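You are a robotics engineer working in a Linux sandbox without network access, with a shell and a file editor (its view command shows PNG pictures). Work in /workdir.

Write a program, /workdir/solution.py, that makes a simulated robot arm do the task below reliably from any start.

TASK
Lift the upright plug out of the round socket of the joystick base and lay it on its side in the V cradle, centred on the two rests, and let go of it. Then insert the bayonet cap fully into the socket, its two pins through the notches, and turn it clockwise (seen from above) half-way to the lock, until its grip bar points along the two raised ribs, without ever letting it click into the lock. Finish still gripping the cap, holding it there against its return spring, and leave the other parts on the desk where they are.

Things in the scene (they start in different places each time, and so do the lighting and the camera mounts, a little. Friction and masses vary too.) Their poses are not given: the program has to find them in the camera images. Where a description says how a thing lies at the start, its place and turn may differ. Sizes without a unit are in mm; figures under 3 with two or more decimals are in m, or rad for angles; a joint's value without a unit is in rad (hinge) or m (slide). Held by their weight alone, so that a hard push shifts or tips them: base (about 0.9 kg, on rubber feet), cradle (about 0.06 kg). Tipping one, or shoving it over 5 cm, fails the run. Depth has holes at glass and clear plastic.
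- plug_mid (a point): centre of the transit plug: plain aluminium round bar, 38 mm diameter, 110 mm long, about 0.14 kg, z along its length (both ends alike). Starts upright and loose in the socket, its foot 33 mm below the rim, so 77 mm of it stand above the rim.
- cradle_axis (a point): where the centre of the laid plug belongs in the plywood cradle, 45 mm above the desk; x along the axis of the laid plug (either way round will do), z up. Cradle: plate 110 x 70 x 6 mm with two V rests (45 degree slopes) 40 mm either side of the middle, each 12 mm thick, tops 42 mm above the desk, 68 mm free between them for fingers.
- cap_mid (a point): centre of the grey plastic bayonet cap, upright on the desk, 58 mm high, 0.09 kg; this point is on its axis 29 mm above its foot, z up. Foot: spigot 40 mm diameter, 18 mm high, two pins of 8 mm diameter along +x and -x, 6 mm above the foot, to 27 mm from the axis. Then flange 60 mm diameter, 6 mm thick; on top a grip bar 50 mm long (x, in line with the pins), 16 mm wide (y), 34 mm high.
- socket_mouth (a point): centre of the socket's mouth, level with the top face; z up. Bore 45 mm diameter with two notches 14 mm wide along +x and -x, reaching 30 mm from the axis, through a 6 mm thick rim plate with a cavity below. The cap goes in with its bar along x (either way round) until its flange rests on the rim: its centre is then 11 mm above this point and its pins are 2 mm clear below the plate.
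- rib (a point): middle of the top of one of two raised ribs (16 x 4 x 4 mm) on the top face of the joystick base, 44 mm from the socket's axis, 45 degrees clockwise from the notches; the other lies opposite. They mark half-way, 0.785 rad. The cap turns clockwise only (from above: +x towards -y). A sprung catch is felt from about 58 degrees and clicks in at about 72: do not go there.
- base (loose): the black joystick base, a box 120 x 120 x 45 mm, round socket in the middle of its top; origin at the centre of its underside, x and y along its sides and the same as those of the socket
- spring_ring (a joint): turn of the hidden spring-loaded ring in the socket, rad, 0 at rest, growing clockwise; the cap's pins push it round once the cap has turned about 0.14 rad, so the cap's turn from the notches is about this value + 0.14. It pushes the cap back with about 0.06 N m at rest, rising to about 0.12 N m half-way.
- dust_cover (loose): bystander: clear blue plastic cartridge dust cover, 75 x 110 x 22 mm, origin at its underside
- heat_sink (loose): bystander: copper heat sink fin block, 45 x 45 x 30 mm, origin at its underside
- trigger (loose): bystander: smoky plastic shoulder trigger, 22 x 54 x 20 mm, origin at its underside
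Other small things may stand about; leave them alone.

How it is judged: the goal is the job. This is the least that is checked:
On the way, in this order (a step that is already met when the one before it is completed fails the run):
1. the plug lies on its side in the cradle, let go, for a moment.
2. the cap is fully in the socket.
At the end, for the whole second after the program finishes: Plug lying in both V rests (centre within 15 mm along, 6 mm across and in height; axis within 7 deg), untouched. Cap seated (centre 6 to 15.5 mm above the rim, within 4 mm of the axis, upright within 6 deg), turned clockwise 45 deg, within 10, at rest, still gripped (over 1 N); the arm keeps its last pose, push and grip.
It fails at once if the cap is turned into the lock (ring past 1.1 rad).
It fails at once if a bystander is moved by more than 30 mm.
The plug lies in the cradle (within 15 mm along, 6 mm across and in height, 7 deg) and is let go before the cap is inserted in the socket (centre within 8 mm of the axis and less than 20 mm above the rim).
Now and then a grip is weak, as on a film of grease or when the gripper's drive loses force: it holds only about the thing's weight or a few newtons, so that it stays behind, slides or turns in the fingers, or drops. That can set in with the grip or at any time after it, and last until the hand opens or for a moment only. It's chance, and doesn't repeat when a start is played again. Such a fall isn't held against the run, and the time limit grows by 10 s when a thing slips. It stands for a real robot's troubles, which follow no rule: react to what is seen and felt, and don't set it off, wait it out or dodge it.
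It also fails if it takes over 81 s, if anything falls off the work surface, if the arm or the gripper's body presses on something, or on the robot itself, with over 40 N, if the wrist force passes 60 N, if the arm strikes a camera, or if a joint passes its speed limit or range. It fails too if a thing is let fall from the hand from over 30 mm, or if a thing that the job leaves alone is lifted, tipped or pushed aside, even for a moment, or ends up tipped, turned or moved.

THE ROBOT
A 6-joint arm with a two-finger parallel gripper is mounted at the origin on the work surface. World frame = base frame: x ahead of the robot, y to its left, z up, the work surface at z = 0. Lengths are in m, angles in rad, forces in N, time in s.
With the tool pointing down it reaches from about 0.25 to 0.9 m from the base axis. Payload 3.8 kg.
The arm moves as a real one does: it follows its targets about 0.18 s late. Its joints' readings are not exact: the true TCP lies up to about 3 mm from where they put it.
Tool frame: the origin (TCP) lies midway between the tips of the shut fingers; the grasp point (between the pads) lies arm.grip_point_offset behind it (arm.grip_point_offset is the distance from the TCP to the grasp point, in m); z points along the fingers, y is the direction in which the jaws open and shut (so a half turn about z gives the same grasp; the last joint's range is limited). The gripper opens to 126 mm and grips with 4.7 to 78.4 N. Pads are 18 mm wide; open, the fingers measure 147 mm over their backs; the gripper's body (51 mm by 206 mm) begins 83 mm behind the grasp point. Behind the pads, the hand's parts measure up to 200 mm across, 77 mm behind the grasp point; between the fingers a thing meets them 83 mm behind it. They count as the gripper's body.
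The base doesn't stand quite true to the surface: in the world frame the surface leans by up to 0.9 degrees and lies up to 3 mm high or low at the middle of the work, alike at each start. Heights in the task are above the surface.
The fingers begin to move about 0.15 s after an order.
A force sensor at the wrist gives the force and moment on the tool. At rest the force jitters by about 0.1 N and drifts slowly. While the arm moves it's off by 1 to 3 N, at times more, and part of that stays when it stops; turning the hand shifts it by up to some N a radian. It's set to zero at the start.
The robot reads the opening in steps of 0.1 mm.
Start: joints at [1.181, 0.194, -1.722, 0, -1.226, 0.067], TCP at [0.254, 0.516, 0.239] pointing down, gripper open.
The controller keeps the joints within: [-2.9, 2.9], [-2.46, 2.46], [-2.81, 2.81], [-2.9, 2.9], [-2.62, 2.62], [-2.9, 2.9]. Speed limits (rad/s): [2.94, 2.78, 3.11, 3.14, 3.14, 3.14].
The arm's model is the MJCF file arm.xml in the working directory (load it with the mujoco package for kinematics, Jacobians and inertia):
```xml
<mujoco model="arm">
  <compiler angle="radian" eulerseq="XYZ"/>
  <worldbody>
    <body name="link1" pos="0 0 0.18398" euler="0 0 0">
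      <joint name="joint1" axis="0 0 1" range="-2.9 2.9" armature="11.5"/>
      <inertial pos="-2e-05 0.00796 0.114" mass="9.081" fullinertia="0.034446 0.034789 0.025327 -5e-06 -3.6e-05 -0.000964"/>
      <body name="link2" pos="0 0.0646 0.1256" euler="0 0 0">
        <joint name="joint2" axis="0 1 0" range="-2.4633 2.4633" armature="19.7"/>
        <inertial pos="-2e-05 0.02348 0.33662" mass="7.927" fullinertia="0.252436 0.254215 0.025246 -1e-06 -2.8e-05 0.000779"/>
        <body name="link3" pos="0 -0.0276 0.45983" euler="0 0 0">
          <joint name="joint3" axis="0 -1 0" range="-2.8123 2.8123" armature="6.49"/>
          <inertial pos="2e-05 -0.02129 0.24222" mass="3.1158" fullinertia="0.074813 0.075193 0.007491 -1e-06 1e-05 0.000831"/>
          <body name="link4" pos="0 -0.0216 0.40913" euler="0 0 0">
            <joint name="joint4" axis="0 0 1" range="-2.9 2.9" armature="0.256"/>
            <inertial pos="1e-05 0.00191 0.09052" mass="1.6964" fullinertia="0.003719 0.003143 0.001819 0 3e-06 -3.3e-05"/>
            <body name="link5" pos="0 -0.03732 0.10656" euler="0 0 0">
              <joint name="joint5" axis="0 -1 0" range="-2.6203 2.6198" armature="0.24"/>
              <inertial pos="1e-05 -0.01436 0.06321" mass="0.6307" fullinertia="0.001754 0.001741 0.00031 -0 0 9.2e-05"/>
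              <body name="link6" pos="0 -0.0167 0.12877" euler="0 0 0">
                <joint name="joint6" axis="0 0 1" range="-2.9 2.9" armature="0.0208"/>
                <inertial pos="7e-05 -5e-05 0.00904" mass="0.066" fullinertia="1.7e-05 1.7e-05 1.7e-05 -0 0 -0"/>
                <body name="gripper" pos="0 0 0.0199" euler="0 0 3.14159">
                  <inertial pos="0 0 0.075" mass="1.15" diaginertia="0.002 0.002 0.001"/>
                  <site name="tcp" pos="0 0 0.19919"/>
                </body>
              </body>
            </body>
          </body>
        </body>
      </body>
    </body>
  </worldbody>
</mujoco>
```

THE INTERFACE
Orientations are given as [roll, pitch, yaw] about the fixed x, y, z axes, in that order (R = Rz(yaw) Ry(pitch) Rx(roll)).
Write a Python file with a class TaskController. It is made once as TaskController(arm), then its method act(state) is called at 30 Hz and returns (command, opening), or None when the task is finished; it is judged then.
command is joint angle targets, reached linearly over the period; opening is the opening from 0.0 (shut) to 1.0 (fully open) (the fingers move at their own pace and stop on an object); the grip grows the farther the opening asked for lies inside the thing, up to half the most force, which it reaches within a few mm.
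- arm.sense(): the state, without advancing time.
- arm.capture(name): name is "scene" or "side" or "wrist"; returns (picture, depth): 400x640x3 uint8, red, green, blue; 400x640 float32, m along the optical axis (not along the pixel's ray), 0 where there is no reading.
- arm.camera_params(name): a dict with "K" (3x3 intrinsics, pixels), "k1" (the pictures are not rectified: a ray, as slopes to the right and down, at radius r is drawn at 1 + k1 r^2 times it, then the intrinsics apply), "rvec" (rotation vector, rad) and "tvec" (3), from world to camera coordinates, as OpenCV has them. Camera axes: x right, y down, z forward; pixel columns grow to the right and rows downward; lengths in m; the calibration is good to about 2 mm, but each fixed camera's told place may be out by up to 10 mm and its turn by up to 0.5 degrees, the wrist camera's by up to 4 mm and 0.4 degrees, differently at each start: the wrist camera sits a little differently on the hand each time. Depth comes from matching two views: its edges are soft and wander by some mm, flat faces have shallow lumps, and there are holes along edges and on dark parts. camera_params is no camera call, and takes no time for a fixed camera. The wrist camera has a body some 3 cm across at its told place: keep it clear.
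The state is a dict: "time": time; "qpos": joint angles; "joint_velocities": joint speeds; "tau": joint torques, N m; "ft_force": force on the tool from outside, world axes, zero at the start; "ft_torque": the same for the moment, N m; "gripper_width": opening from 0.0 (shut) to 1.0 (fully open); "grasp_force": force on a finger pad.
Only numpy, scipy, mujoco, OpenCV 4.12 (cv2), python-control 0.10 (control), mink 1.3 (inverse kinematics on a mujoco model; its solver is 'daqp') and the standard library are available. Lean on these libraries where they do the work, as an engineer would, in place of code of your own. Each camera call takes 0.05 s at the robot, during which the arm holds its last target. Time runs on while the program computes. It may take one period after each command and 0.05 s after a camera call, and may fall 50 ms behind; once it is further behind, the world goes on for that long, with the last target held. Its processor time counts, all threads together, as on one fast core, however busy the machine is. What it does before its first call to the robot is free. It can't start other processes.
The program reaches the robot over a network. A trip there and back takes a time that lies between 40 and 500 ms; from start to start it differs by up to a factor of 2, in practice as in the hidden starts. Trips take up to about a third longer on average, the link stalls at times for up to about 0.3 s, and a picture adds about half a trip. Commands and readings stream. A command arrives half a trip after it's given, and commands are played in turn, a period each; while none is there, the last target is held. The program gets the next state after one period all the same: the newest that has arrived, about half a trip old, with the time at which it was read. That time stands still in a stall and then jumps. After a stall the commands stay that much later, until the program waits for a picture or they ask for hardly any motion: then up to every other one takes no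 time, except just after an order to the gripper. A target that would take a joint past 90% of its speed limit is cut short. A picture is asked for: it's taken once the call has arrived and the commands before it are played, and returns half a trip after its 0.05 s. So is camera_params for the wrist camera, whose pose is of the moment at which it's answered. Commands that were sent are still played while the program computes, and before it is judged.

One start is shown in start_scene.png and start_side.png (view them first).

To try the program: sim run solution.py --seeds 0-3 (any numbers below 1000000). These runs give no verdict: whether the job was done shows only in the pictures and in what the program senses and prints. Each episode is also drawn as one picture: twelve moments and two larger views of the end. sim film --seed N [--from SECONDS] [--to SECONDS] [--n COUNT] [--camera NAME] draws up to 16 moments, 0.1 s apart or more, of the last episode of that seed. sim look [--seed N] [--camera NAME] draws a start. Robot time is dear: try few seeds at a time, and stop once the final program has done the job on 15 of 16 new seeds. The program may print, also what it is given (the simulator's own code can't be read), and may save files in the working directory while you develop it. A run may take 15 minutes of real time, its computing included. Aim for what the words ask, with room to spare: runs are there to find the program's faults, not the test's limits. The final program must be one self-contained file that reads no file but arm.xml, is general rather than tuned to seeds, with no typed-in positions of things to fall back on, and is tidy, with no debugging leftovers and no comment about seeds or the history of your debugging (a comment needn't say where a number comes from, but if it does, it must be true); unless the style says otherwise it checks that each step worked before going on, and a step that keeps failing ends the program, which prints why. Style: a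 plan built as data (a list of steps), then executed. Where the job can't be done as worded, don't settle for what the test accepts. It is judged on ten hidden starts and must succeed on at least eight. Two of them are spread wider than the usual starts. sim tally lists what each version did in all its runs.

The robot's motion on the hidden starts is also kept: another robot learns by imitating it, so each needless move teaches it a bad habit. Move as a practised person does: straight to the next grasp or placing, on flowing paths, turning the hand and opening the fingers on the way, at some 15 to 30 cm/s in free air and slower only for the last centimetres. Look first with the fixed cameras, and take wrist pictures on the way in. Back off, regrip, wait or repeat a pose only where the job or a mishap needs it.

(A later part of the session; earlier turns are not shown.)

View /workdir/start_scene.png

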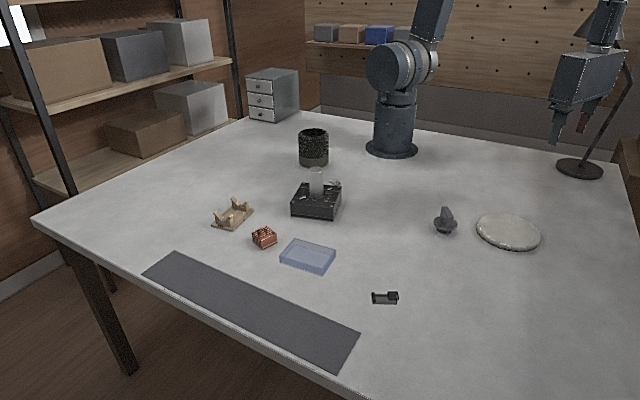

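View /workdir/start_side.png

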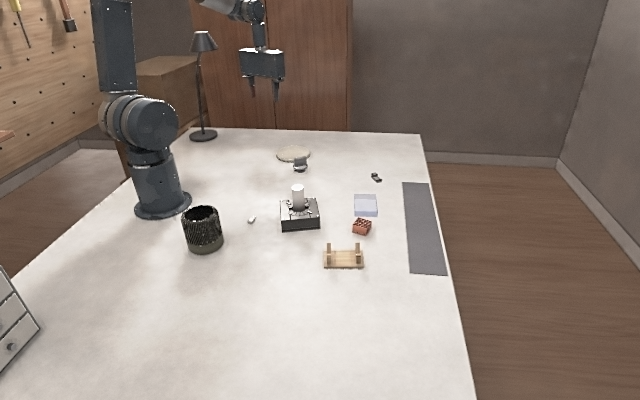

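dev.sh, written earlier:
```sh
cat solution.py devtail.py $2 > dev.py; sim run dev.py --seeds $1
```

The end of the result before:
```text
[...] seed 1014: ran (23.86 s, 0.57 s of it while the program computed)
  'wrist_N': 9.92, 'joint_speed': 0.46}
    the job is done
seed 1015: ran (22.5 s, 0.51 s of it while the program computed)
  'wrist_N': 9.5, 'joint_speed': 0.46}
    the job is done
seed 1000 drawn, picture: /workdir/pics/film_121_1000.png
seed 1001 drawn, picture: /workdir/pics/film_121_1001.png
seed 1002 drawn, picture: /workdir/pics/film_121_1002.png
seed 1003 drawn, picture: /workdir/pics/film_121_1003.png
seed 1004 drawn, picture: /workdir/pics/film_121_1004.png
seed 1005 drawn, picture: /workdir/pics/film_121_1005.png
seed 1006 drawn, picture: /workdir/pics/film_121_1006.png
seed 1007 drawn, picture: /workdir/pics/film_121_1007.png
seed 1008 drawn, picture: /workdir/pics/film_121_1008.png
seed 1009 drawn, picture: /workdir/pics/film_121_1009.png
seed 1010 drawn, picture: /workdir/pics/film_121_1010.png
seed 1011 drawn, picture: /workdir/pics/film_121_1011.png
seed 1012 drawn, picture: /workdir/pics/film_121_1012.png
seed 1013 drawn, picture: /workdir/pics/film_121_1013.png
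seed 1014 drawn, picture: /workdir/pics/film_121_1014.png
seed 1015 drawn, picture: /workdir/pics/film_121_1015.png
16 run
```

```bash
cd /workdir; python -c "
import cv2,numpy as np
o=[]
for s in range(1000,1016):
    a=cv2.imread(f'pics/film_121_{s}.png')[675:];b=np.hstack([a[60:360,140:460],a[110:410,720:1120]]);cv2.putText(b,str(s),(5,20),0,.7,(0,255,255),2);o.append(b)
o+=[o[0]*0]*2
cv2.imwrite('m.png',np.vstack([np.hstack(o[i:i+3]) for i in range(0,18,3)]))"; sed -n '/^seed 1001: ran/,/job is/p;/^seed 1004: ran/,/job is/p' final.txt; sim film --seed 1001 --from 14.5 --to 27 --n 16 --camera wrist
```

View /workdir/m.png

```text
seed 1001: ran (28.93 s, 0.46 s of it while the program computed)
  peaks (forces smoothed over 0.04 s; joint_speed as a share of its limit): {'wrist_N': 41.56, 'joint_speed': 0.48}
  printed:
      0.6 s  done: survey the desk
      3.9 s  done: approach the plug
      5.5 s  done: grip the plug
      8.2 s  done: carry the plug to the cradle
     10.3 s  done: lay the plug
     13.4 s  done: approach the cap
     15.1 s  done: grip the cap
     19.3 s  done: carry the cap to the socket
     22.2 s  could not insert the cap: the cap did not go fully in
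     23.3 s  done: carry the cap to the socket
     25.4 s  done: insert the cap
     25.4 s  done: secure the grip
     27.4 s  done: turn the cap half-way
     27.5 s  done: hold the cap
    the job is done
seed 1004: ran (27.58 s, 0.62 s of it while the program computed)
  peaks (forces smoothed over 0.04 s; joint_speed as a share of its limit): {'wrist_N': 27.97, 'joint_speed': 0.55}
  printed:
      0.6 s  done: survey the desk
      3.9 s  done: approach the plug
      5.4 s  done: grip the plug
      8.4 s  done: carry the plug to the cradle
     10.5 s  done: lay the plug
     13.7 s  done: approach the cap
     15.4 s  done: grip the cap
     18.0 s  done: carry the cap to the socket
     22.3 s  done: insert the cap
     23.9 s  done: secure the grip
     25.9 s  done: turn the cap half-way
     26.2 s  done: hold the cap
    the job is done
picture: /workdir/pics/part_2_1001.png
```

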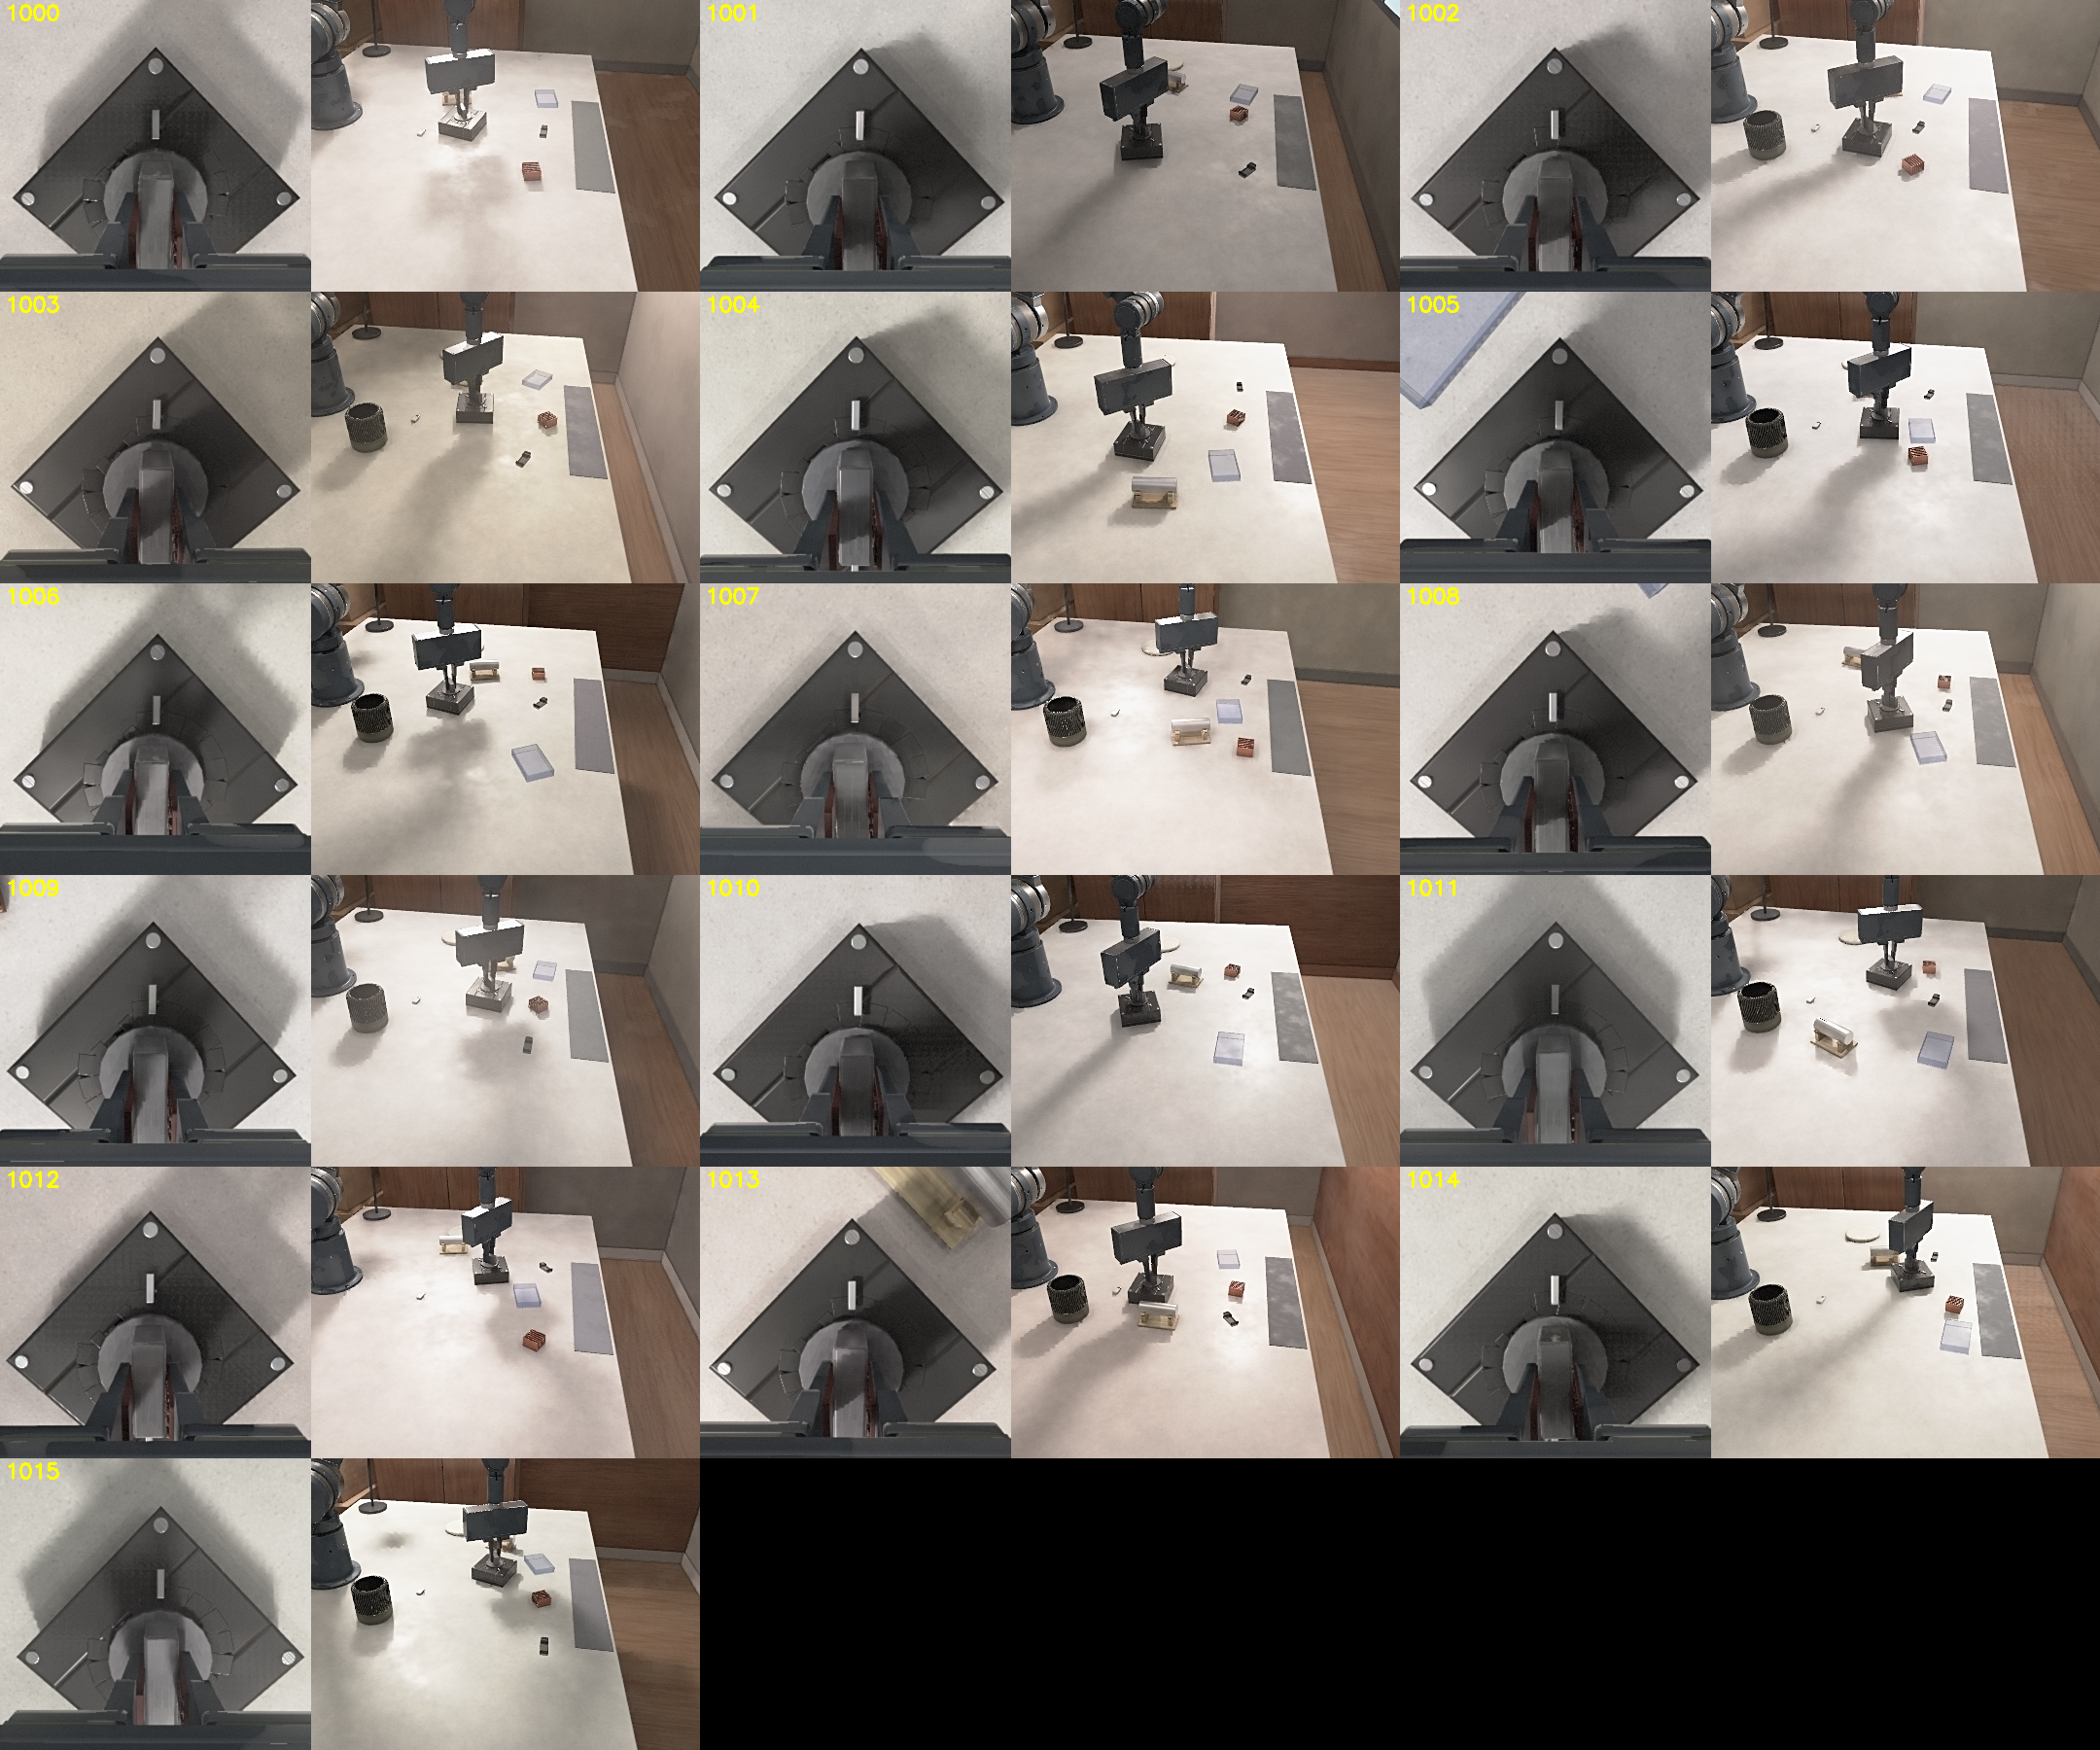

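```bash
cd /workdir; python -c "
import cv2,numpy as np
o=[]
for s in range(1000,1016):
    a=cv2.imread(f'pics/film_121_{s}.png');o.append(cv2.resize(np.hstack([a[60:190,50:270],a[510:640,950:1170]]),None,fx=1.1,fy=1.1) if 0 else cv2.resize(a[510:640,950:1190],None,fx=2,fy=2,interpolation=cv2.INTER_CUBIC))
cv2.imwrite('m.png',np.vstack([np.hstack(o[i:i+4]) for i in range(0,16,4)]))"
```

View /workdir/m.png

View /workdir/pics/part_2_1001.png

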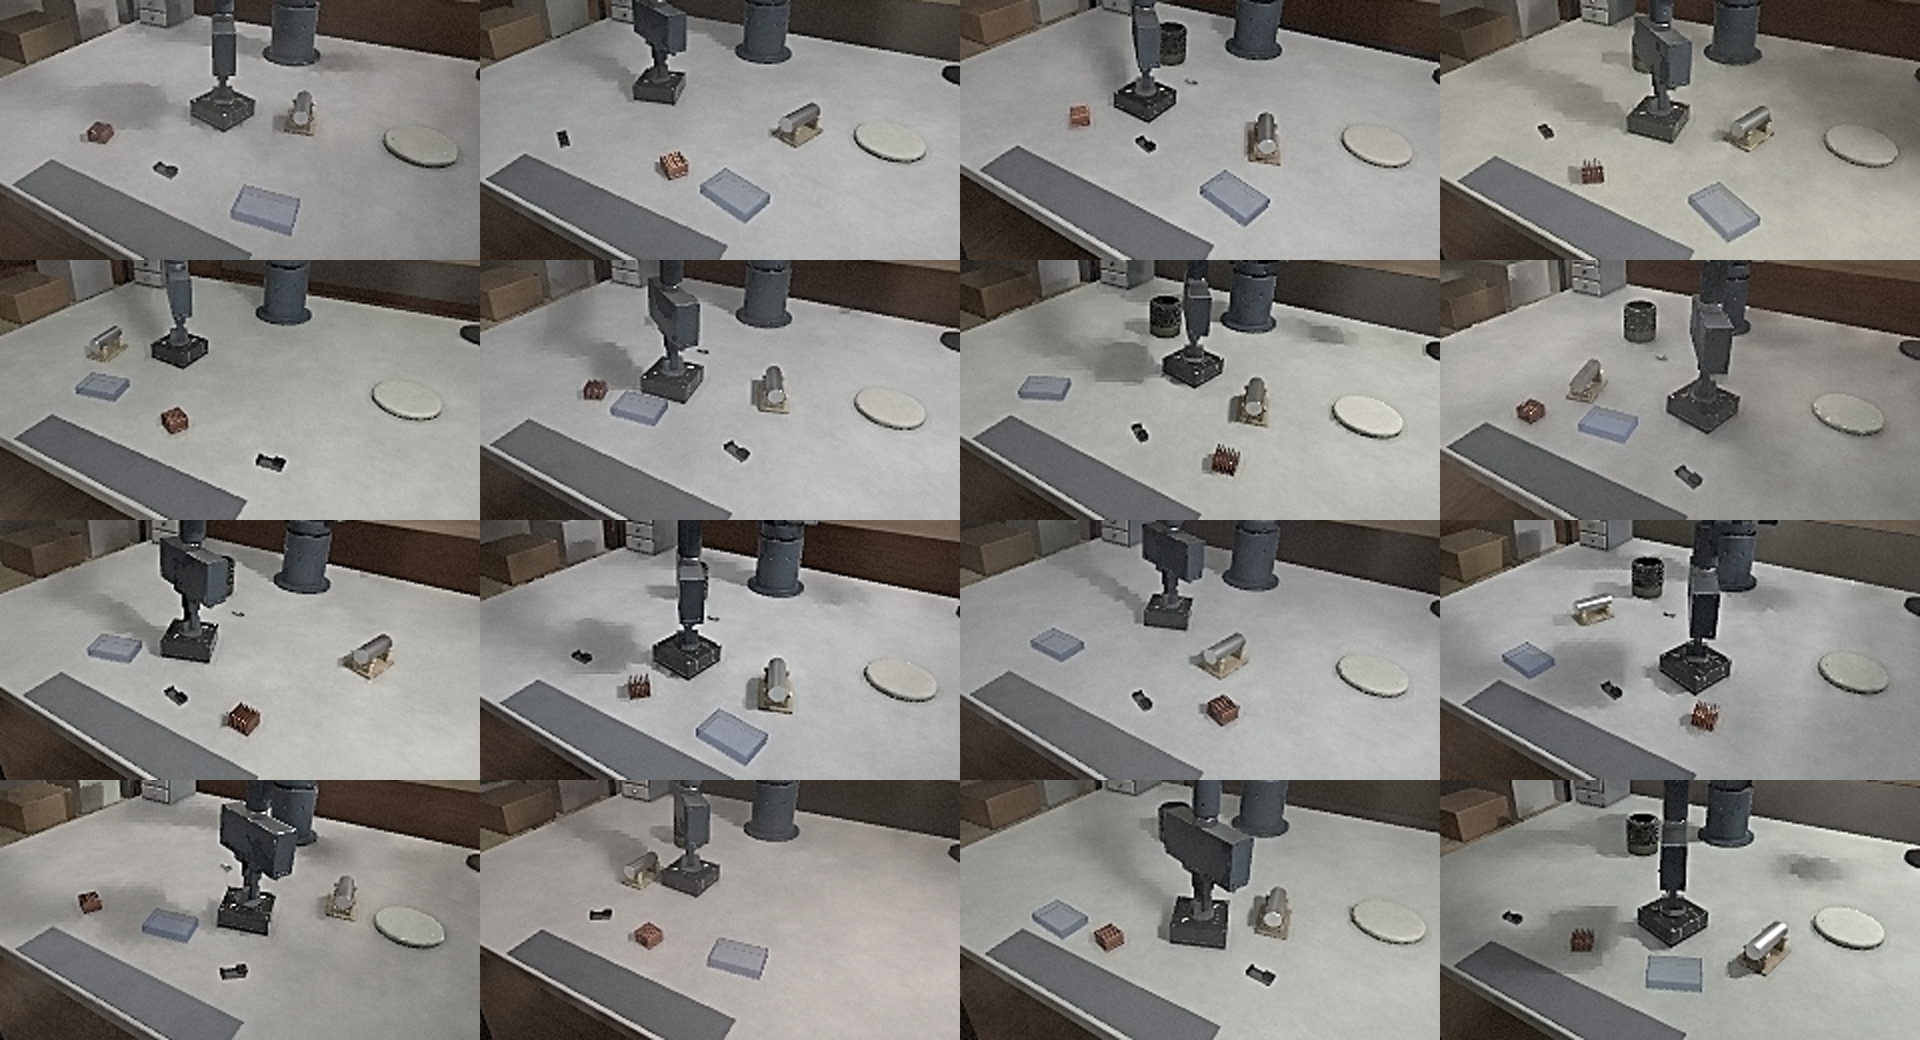

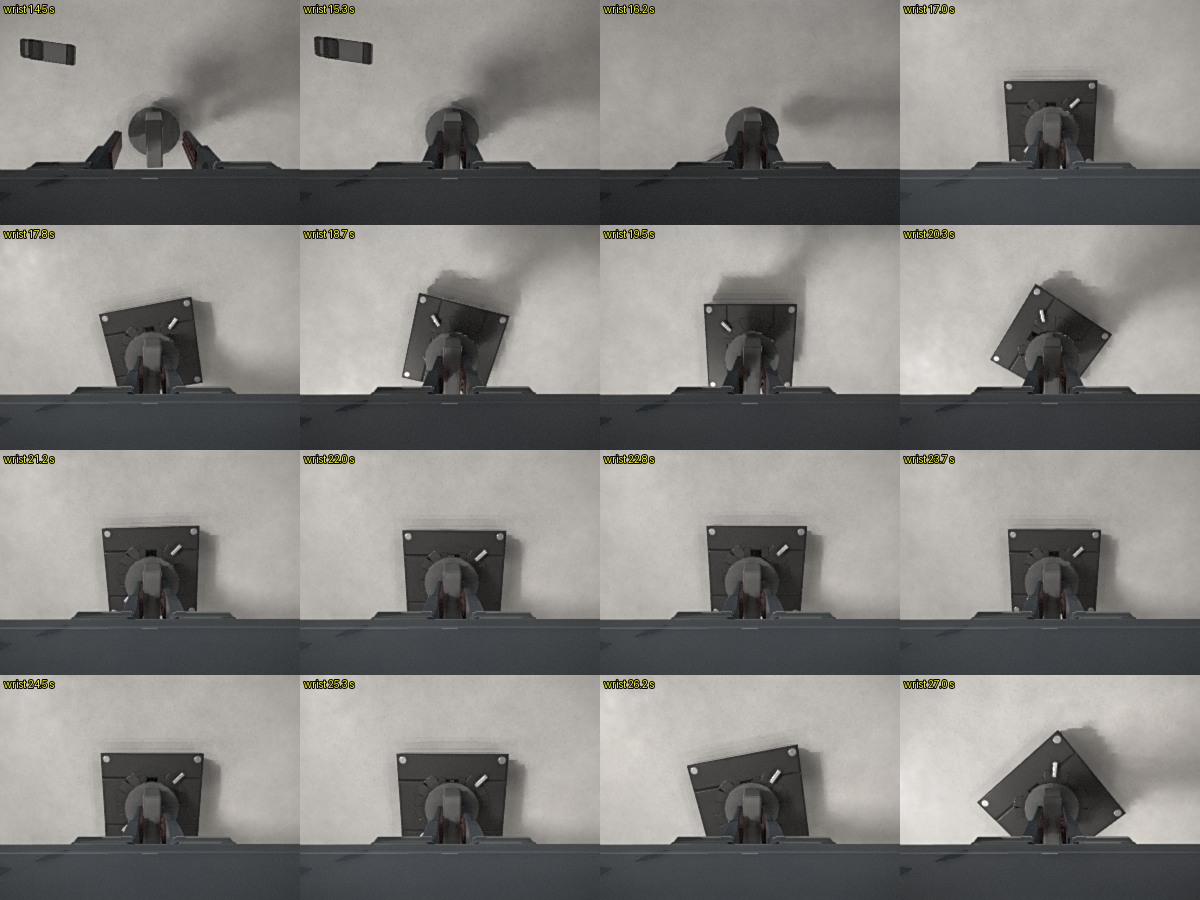

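```bash
cd /workdir && wc solution.py && sed -n 1,520p solution.py
```

```bash
cd /workdir && sed -n 520,900p solution.py
```

```bash
cd /workdir && sed -n '900,$p' solution.py; cat dev.sh devtail.py rep.py ed.py show.py
```

```text
 1185  6565 57260 solution.py
"""Move the transit plug from the socket to the cradle, then insert the cap and turn it half-way.

The job is the list PLAN at the end of the file. Each step is a generator that yields once per
control period and raises Mishap when its check fails; the step's remedy then runs and the plan
resumes at the step it names.

Poses are 4x4 matrices. The "hand" frame is the tool frame moved back to the grasp point.
"""
import itertools
from collections import Counter, deque
from dataclasses import dataclass
from typing import Callable

import cv2
import mink
import mujoco
import numpy as np
from numpy.linalg import inv, norm
from scipy.optimize import least_squares
from scipy.spatial import cKDTree
from scipy.spatial.transform import Rotation

# Robot
PERIOD = 1 / 30
JOINT_SPEED = 0.55 * np.array([2.94, 2.78, 3.11, 3.14, 3.14, 3.14])
FULL_OPENING = 0.126
READY_OPENING = 0.064
SQUEEZE = 0.012             # how far inside a thing the fingers are sent
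BUMP = 12.0                 # N at the wrist, where no contact is meant
FIRM_GRIP = 28.0            # N on a pad
PICTURE_AGE = 0.12          # s by which a picture is older than the reading that arrives with it

# Motion, m/s and rad/s
FAST, NEAR, SLOW, GENTLE, ENTER, CREEP = 0.28, 0.15, 0.06, 0.03, 0.015, 0.004
SWING, TWIST = 1.3, 0.7
BLEND = np.hanning(15)[1:-1] / np.hanning(15).sum()     # rounds corners, starts and stops
CLEARANCE = 0.015
HOVER = 0.042               # the cap above its seat, when the socket is looked at

# Parts
PLUG_RADIUS, PLUG_HALF_LENGTH = 0.019, 0.055
PLUG_OVER_RIM = 0.022       # centre of the plug standing in the socket
CAP_OVER_DESK, CAP_OVER_RIM, TOPPLED_CAP_HEIGHT = 0.029, 0.011, 0.025
CAP_GRIP_HEIGHT = 0.014     # grasp point above the cap's centre
BAR_WIDTH, FLANGE_DIAMETER = 0.016, 0.060
SPIGOT_RADIUS, SPIGOT_LENGTH = 0.020, 0.018
BASE_HALF_SIDE, RIM_HEIGHT = 0.060, 0.045
CRADLE_HEIGHT = 0.045
HALF_WAY = -np.pi / 4       # clockwise seen from above
TOPPLED = np.radians(35)    # lean beyond which a thing counts as lying
STEEPEST = np.radians(62)   # tilt of the hand when it puts something down
SELF_RIGHTING = np.radians(24)      # lean from which the cap drops back onto its foot

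MAX_FAILURES = 5            # of one step


class Mishap(Exception):
    """A step's check failed."""


# ---------------------------------------------------------------------------------- geometry

def pose(position=(0, 0, 0), rotvec=(0, 0, 0)):
    result = np.eye(4)
    result[:3, :3] = cv2.Rodrigues(np.array(rotvec, float))[0]
    result[:3, 3] = position
    return result


def shift(x=0.0, y=0.0, z=0.0):
    return pose((x, y, z))


def spin(x=0.0, y=0.0, z=0.0):
    return pose(rotvec=(x, y, z))


def upright(position, yaw):
    return pose(position, (0, 0, yaw))


def hand_pose(position, azimuth, tilt):
    """Hand with level jaws, its camera side towards azimuth, pointing that way by tilt."""
    return upright(position, azimuth) @ spin(y=-tilt) @ spin(x=np.pi)


def heading(frame, axis=0):
    return np.arctan2(frame[1, axis], frame[0, axis])


def lean(frame):
    return np.arccos(np.clip(frame[2, 2], -1, 1))


def plumb(hand, held):
    """The hand pose, made plumb about the held thing if it nearly is.

    The wrist joints stick on tiny tilts, which would put the hand out sideways.
    """
    if np.pi - lean(hand) > np.radians(2.5):
        return hand
    return hand_pose((hand @ held)[:3, 3], heading(hand), 0) @ shift(*-held[:3, 3])


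def drawn_back(hand):
    return shift(z=0.025) @ hand @ shift(z=-0.035)


def level_tilt(held):
    """Tilt of the hand at which the z axis of a held thing is level."""
    x, _, z = held[:3, 2]
    return np.arctan2(z * np.copysign(1, x), abs(x))


def to_world(frame, points):
    return points @ frame[:3, :3].T + frame[:3, 3]


def to_local(frame, points):
    return (points - frame[:3, 3]) @ frame[:3, :3]


def between(start, end, stride, angle_stride):
    """Evenly spaced poses on the straight way from start (left out) to end."""
    way = end[:3, 3] - start[:3, 3]
    turn = Rotation.from_matrix(start[:3, :3].T @ end[:3, :3]).as_rotvec()
    count = int(max(norm(way) / stride, norm(turn) / angle_stride)) + 1
    poses = [shift(*way * k / count) @ start @ spin(*turn * k / count) for k in range(1, count + 1)]
    return poses, norm(way) / count, norm(turn) / count


def thin(points, count):
    return points[np.linspace(0, len(points) - 1, min(count, len(points))).astype(int)]


# Shapes are signed distance functions of points in the part's own frame.

def excess_distance(excess):
    return norm(np.maximum(excess, 0), axis=1) + np.minimum(excess.max(axis=1), 0)


def box(points, centre, half):
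    return excess_distance(np.abs(points - centre) - half)


def cylinder(points, radius, low, high):
    return excess_distance(np.c_[np.hypot(points[:, 0], points[:, 1]) - radius,
                                 np.abs(points[:, 2] - (low + high) / 2) - (high - low) / 2])


def plug_shape(points):
    return cylinder(points, PLUG_RADIUS, -PLUG_HALF_LENGTH, PLUG_HALF_LENGTH)


def cap_shape(points):
    return np.min([cylinder(points, SPIGOT_RADIUS, -0.029, -0.008),
                   box(points, (0, 0, -0.023), (0.027, 0.004, 0.004)),
                   cylinder(points, 0.030, -0.011, -0.005),
                   box(points, (0, 0, 0.0105), (0.025, 0.008, 0.0185))], axis=0)


def base_shape(points):
    """Origin at the socket's mouth."""
    block = box(points, (0, 0, -RIM_HEIGHT / 2), (BASE_HALF_SIDE, BASE_HALF_SIDE, RIM_HEIGHT / 2))
    return np.maximum(block, -cylinder(points, 0.0225, -0.033, 0.1))


def cradle_shape(points):
    """Origin at the centre of the laid plug. Each rest is two slanted boards on a block.

    The plate is carried on below the desk, so that a fit finds only its top.
    """
    x, y, z = np.abs(points[:, 0]), np.abs(points[:, 1]), points[:, 2]
    quarter = np.c_[x, y, z]
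    slanted = np.c_[x, (y + z) / np.sqrt(2), (y - z) / np.sqrt(2)]
    return np.min([box(quarter, (0, 0, -0.049), (0.055, 0.035, 0.010)),
                   box(quarter, (0.040, 0, -0.036), (0.006, 0.024, 0.005)),
                   box(slanted, (0.040, -0.002, PLUG_RADIUS + 0.004), (0.006, 0.017, 0.004))], axis=0)


def finger_shape(points, opening):
    outward = np.c_[points[:, 0], np.abs(points[:, 1]) - opening / 2, points[:, 2]]
    return np.minimum(box(outward, (0, 0.006, -0.036), (0.011, 0.006, 0.048)),
                      box(outward, (0, 0.009, -0.060), (0.013, 0.009, 0.024)))


def hand_body_shape(points):
    """The gripper's body, the wrist camera and the wrist."""
    return np.min([box(points, (0, 0, -0.135), (0.026, 0.103, 0.058)),
                   box(points, (0.050, 0, -0.175), (0.040, 0.020, 0.025)),
                   cylinder(points, 0.055, -0.400, -0.190)], axis=0)


@dataclass
class Thing:
    name: str
    shape: Callable
    size: tuple                 # half extents about the origin
    rests: tuple = ()           # the ways it can come to rest
    width: float = 0.0          # between the fingers, as gripped
    pose: np.ndarray = None     # in the world
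    held: np.ndarray = None     # in the hand frame, while gripped

    def __post_init__(self):
        grid = np.array(list(itertools.product(*(np.linspace(-h, h, 11) for h in self.size))))
        self.bulk = thin(grid[self.shape(grid) < 0.001], 150)

    def distance(self, points):
        return self.shape(to_local(self.pose, points))


# -------------------------------------------------------------------------------- perception

VIEWPOINT = shift(x=-0.012, z=-0.080)       # from a grip, back to where the thing is looked at
ANY_WAY, ON_DESK, IN_JAWS = [0, 1, 2, 3, 4, 5], [0, 1, 5], [0, 2, 4]    # of x, y, z, rx, ry, rz


def fit(shape, guess, points, free=ANY_WAY, gates=(0.015, 0.004), noise=0.001, count=500):
    """Robustly fit a shape to the points near it, moving it along and about its own free axes."""
    def moved(values):
        step = np.zeros(6)
        step[free] = values
        return guess @ pose(step[:3], step[3:] / 0.04)

    for gate in gates:
        near = thin(points[np.abs(shape(to_local(guess, points))) < gate], count)
        if len(near) < 15:
            break
        guess = moved(least_squares(lambda v: np.r_[shape(to_local(moved(v), near)), 0.1 * v],
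                                    np.zeros(len(free)), loss="soft_l1", f_scale=noise,
                                    x_scale=0.005, max_nfev=10, ftol=1e-3).x)
    return guess


def agreement(shape, frame, points, tolerance=0.002):
    """Share of the points that lie on the shape."""
    return np.mean(np.abs(shape(to_local(frame, points))) < tolerance) if len(points) else 0.0


def best_fit(shape, guesses, points, tolerance, **options):
    fits = [fit(shape, guess, points, **options) for guess in guesses]
    return min(fits, key=lambda f: np.minimum(np.abs(shape(to_local(f, points))), tolerance).sum())


def refine(shape, guess, points, resting_height):
    """Fit from several heights, so that the top of a thin plate isn't taken for its underside."""
    resting = fit(shape, shift(z=resting_height - guess[2, 3]) @ guess, points, ON_DESK, (0.025,), count=150)
    guesses = [resting, guess, shift(z=-0.005) @ guess]
    frame = best_fit(shape, guesses, thin(points, 400), 0.003, gates=(0.02,), count=150)
    return fit(shape, frame, points, gates=(0.008, 0.004))


def densest(points, radius):
    """Middle of the densest patch of the points, seen from above."""
    points = thin(points, 1500)
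    tree = cKDTree(points[:, :2])
    counts = tree.query_ball_point(points[:, :2], radius, return_length=True)
    return points[tree.query_ball_point(points[counts.argmax(), :2], radius)].mean(axis=0)


def around(points, centre, radius):
    return points[norm(points[:, :2] - centre[:2], axis=1) < radius]


def desk_plane(points):
    """Height of the desk, which most of the points lie on, as a function of points."""
    sample = thin(points, 4000)
    terms = np.c_[sample[:, :2], np.ones(len(sample))]
    plane = np.zeros(3)
    for gate in (0.025, 0.010, 0.005):
        flat = np.abs(sample[:, 2] - terms @ plane) < gate
        if flat.sum() > 100:
            plane = np.linalg.lstsq(terms[flat], sample[flat, 2], rcond=None)[0]
    return lambda where: where[..., :2] @ plane[:2] + plane[2]


class Camera:
    def __init__(self, arm, name):
        self.arm, self.name = arm, name
        self.holes = None       # spots of the desk without depth, where clear things may lie
        params = arm.camera_params(name)
        self.pose = inv(pose(np.ravel(params["tvec"]), np.ravel(params["rvec"])))
        matrix = np.asarray(params["K"])
        rows, columns = np.mgrid[:400, :640].astype(np.float32)
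        drawn = np.dstack([columns - matrix[0, 2], rows - matrix[1, 2]]) / matrix.diagonal()[:2]
        slopes = drawn = drawn.astype(np.float32)
        for _ in range(3):
            slopes = drawn / (1 + params["k1"] * (slopes[..., :1] ** 2 + slopes[..., 1:] ** 2))
        self.rays = np.dstack([slopes, np.ones_like(rows)]).astype(np.float32)

    def capture(self):
        """Colours, points in the camera frame, and where depth is there and clear of edges."""
        colour, depth = self.arm.capture(self.name)
        depth = cv2.medianBlur(np.asarray(depth, np.float32), 3)
        jump = cv2.morphologyEx(depth, cv2.MORPH_GRADIENT, np.ones((3, 3), np.uint8))
        return colour, self.rays * depth[..., None], (depth > 0) & (jump < 0.04 * depth)

    def desk_points(self):
        """Points over the desk within the arm's reach, z being their height, and their colours."""
        colour, cloud, clear = self.capture()
        holes = cv2.erode((cloud[..., 2] == 0).astype(np.uint8), np.ones((5, 5), np.uint8)) > 0
        rays = self.rays[holes][::5] @ self.pose[:3, :3].T
        rays = rays[rays[:, 2] < -0.1]
        self.holes = self.pose[:3, 3] - rays * self.pose[2, 3] / rays[:, 2:]
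        points, colour = to_world(self.pose, cloud[clear]), colour[clear]
        radius = np.hypot(points[:, 0], points[:, 1])
        keep = (points[:, 0] > 0.1) & (radius > 0.19) & (radius < 0.95) & (np.abs(points[:, 2]) < 0.2)
        points, colour = points[keep], colour[keep]
        points[:, 2] -= desk_plane(points)(points)
        return points[points[:, 2] > -0.01], colour[points[:, 2] > -0.01]


class WristView:
    """One wrist picture. Its points are those around the fingers, raised above the desk."""

    def __init__(self, picture, hand, mount, opening):
        self.colour, self.cloud, clear = picture
        self.hand, self.camera = hand, hand @ mount
        in_hand = to_world(mount, self.cloud[::2, ::2][clear[::2, ::2]])
        in_hand = in_hand[(in_hand[:, 2] > -0.07) & (in_hand[:, 2] < 0.4)]
        own = in_hand[:, 2] < 0.025
        own[own] = finger_shape(in_hand[own], opening) < 0.004
        points = to_world(hand, in_hand[~own])
        self.desk = desk_plane(points)
        self.points = points[points[:, 2] - self.desk(points) > 0.004]

    def top_outline(self, frame, reach):
        """Points, in the frame, where its z = 0 face ends and something lower begins."""
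        eye = inv(frame) @ self.camera
        cloud = cv2.transform(self.cloud, eye[:3])
        seen = self.cloud[..., 2] > 0
        top = seen & (np.abs(cloud[..., 2]) < 0.003) & (np.abs(cloud[..., :2]).max(axis=2) < reach)
        top = cv2.morphologyEx(top.astype(np.uint8), cv2.MORPH_OPEN, np.ones((3, 3), np.uint8))

        def beside(mask, pixels):
            return cv2.dilate(mask.astype(np.uint8), np.ones((pixels, pixels), np.uint8)) > 0

        edge = (top > 0) & beside(top == 0, 3) & beside(seen & (cloud[..., 2] < -0.004), 9)
        edge &= ~beside(seen & (cloud[..., 2] > 0.008), 11)
        rays = cloud[edge] - eye[:3, 3]
        return (eye[:3, 3] - rays * eye[2, 3] / rays[:, 2:])[:, :2]


def pad_offset(picture, mount, opening):
    """Where along the jaws the wrist camera sees the middle between the two open pads."""
    _, cloud, clear = picture
    points = to_world(mount, cloud[clear & (cloud[..., 2] < 0.2)])
    points = points[(np.abs(points[:, 0]) < 0.004) & (np.abs(points[:, 2] + 0.012) < 0.014)]
    faces = [points[np.abs(points[:, 1] - side * opening / 2) < 0.008, 1] for side in (1, -1)]
    if min(map(len, faces)) < 10:
        raise Mishap("the pads are not seen")
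    return np.mean([np.median(face) for face in faces])


def clear_of_tall(points, others):
    """Which of the points have nothing tall above or next to them."""
    tall = cKDTree(others[others[:, 2] > 0.075, :2])
    return tall.query(points[:, :2], distance_upper_bound=0.03)[0] > 0.02


def coarse_base(points):
    """The widest face at the rim's height, fitted together with the plug that stands in it."""
    def shape(local):
        return np.minimum(base_shape(local), plug_shape(local - (0, 0, PLUG_OVER_RIM)))

    top = points[np.abs(points[:, 2] - RIM_HEIGHT) < 0.008]
    top = top[clear_of_tall(top, points)]
    plug = around(points[points[:, 2] > 0.075], densest(top, 0.09), 0.085) if len(top) > 30 else []
    if len(plug) < 10:
        raise Mishap("the base with its plug is not seen")
    centre = densest(plug, 0.03)
    near = around(points[points[:, 2] > 0.012], centre, 0.095)
    guesses = [upright((*centre[:2], RIM_HEIGHT), yaw) for yaw in np.radians([-30, 0, 30])]
    return best_fit(shape, guesses, near, 0.006, free=ON_DESK, gates=(0.03, 0.01), noise=0.002, count=300)


def likeliest(name, shape, height, cues, points, radius):
    """Of the spots where the cues gather, the one where the points best fit the upright shape."""
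    found = []
    while len(cues) > 8 and len(found) < 3:
        centre = densest(cues, 1.3 * radius)
        cues = cues[norm(cues[:, :2] - centre[:2], axis=1) > radius]
        near = around(points, centre, radius)
        guesses = [upright((*centre[:2], height), yaw) for yaw in np.radians([-45, 0, 45, 90])]
        frame = best_fit(shape, guesses, near, 0.007, free=ON_DESK, gates=(0.03,), noise=0.003, count=250)
        found.append((agreement(shape, frame, near, 0.005) ** 4 * min(len(near), 150), frame))
    if not found:
        raise Mishap(f"the {name} is not seen")
    return max(found, key=lambda entry: entry[0])[1]


def like_plywood(colours, desk_colour):
    balanced = (colours / desk_colour)[None].astype(np.float32)
    hue, saturation, value = cv2.cvtColor(balanced, cv2.COLOR_RGB2HSV)[0].T
    return (hue > 22) & (hue < 55) & (saturation > 0.15) & (value > 0.35)


def measure_socket(view, guess):
    """Pose of the socket's mouth, x along the notches."""
    frame = fit(base_shape, guess, around(view.points, guess[:3, 3], 0.11))
    return max((frame, frame @ spin(z=np.pi / 2)), key=lambda f: notch_evidence(view, f))


def centre_on_edges(view, frame):
    """Sharpen the socket's pose by the outline of the base's top face."""
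    edge = view.top_outline(frame, 0.075)
    edge = np.c_[edge, np.zeros(len(edge))][np.abs(edge).max(axis=1) > 0.05]
    if len(edge) < 100:
        raise Mishap("the base's edges are not seen")

    def misfit(values):
        x, y, yaw, blur = values
        square = np.abs(to_local(upright((x, y, 0), yaw), edge)[:, :2]).max(axis=1)
        return np.r_[square - BASE_HALF_SIDE + blur, blur - 0.001]

    x, y, yaw, _ = least_squares(misfit, np.zeros(4), loss="cauchy", f_scale=0.001,
                                 x_scale=[0.002, 0.002, 0.03, 0.002], max_nfev=20).x
    return frame @ upright((x, y, 0), yaw)


def notch_evidence(view, frame):
    """How much there is of ribs, and how little of top face, where ribs and notches belong."""
    points = to_local(frame, around(view.points, frame[:3, 3], 0.06))
    points = points[points[:, 2] < 0.007]
    along_ribs = np.abs(to_local(spin(z=HALF_WAY), points))
    ribs = points[(np.abs(along_ribs[:, 0] - 0.044) < 0.007) & (along_ribs[:, 1] < 0.003), 2]
    notches = points[(np.abs(np.abs(points[:, 0]) - 0.026) < 0.003) & (np.abs(points[:, 1]) < 0.005), 2]
    return np.sum(ribs) / (len(ribs) + 3) - 0.002 * np.mean(np.r_[notches > -0.002, 0.5])


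def identify(thing, points):
    """Pose of a thing that may rest any way, from points of it alone."""
    middle = points.mean(axis=0) - (0, 0, 0.01)
    if thing.name == "cradle":
        middle[2] = CRADLE_HEIGHT
    guesses = [upright(middle, yaw) @ rest for rest in thing.rests for yaw in np.arange(6) * np.pi / 3 + 0.2]
    return best_fit(thing.shape, guesses, thin(points, 300), 0.004, gates=(0.05, 0.01), count=120)


# ------------------------------------------------------------------------------------ motion

class Kinematics:
    def __init__(self, grip_point_offset):
        model = mujoco.MjModel.from_xml_path("arm.xml")
        self.configuration = mink.Configuration(model)
        self.task = mink.FrameTask("tcp", "site", position_cost=1.0, orientation_cost=0.3)
        self.limits = model.jnt_range.copy()
        self.to_tcp = shift(z=grip_point_offset)

    def hand(self, joints):
        self.configuration.update(np.asarray(joints, float))
        return self.configuration.get_transform_frame_to_world("tcp", "site").as_matrix() @ inv(self.to_tcp)

    def solve(self, hand, joints):
        """Joints for a hand pose close to the given ones, or None if the arm is ill at ease there."""
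        self.configuration.update(joints)
        self.task.set_target(mink.SE3.from_matrix(hand @ self.to_tcp))
        for _ in range(8):
            step = mink.solve_ik(self.configuration, [self.task], 1.0, "daqp", damping=1e-6, limits=[])
            joints = joints + step
            if np.any(joints < self.limits[:, 0] + 0.05) or np.any(joints > self.limits[:, 1] - 0.05):
                return None
            self.configuration.update(joints)
            if np.abs(step).max() < 0.002:
                wrist = self.configuration.data.body("link5").xpos
                at_ease = joints[2] < -0.2 and -2.3 < joints[4] < -0.2 and np.hypot(*wrist[:2]) > 0.24
                return joints if at_ease else None
        return None

    def rehearse(self, joints, poses):
        """Final joints and effort of going through the poses; the effort is infinite if it can't be."""
        effort, cramp, start = 0.0, 0.0, self.hand(joints)
        for end in poses:
            for hand in between(start, end, 0.12, 0.4)[0]:
                before, joints = joints, self.solve(hand, joints)
                if joints is None:
                    return before, np.inf
                effort += norm((joints - before) * (1.5, 1.5, 1.5, 1, 1, 0.7))
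                # Nearness to a stretched elbow, a straight wrist, or the last joint's limit.
                cramp = max(cramp, 0.7 + joints[2], 0.7 + joints[4], abs(joints[5]) - 2.65)
            start = end
        return joints, effort + 6 * cramp

    def trajectory(self, joints, legs, swing):
        """Joint targets, one per period, flowing along straight legs given as (end pose, speed)."""
        times, knots, start = [0.0], [joints], self.hand(joints)
        for end, speed in legs:
            poses, stride, angle = between(start, end, 0.02, 0.1)
            for hand in poses:
                joints = self.solve(hand, joints)
                if joints is None:
                    raise Mishap("the way is out of the arm's reach")
                joint_time = (np.abs(joints - knots[-1]) / JOINT_SPEED).max()
                times.append(times[-1] + max(stride / speed, angle / swing, joint_time, 1e-4))
                knots.append(joints)
            start = end
        ticks = np.arange(-len(BLEND) + 2, times[-1] / PERIOD + len(BLEND)) * PERIOD
        return np.transpose([np.convolve(np.interp(ticks, times, values), BLEND, "valid")
                             for values in np.transpose(knots)])


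class Robot:
    """The arm's targets and readings, and the basic moves as generators."""

    def __init__(self, arm, kinematics):
        self.arm, self.kinematics = arm, kinematics
        self.camera = Camera(arm, "wrist")
        self.state = arm.sense()
        self.joints = np.array(self.state["qpos"], float)
        self.opening = FULL_OPENING
        self.mount = inv(self.hand) @ self.camera.pose
        self.mount_checked = False
        self.forces = deque(maxlen=8)

    def update(self, state):
        self.state = state
        self.forces.append(state["ft_force"])

    @property
    def hand(self):
```

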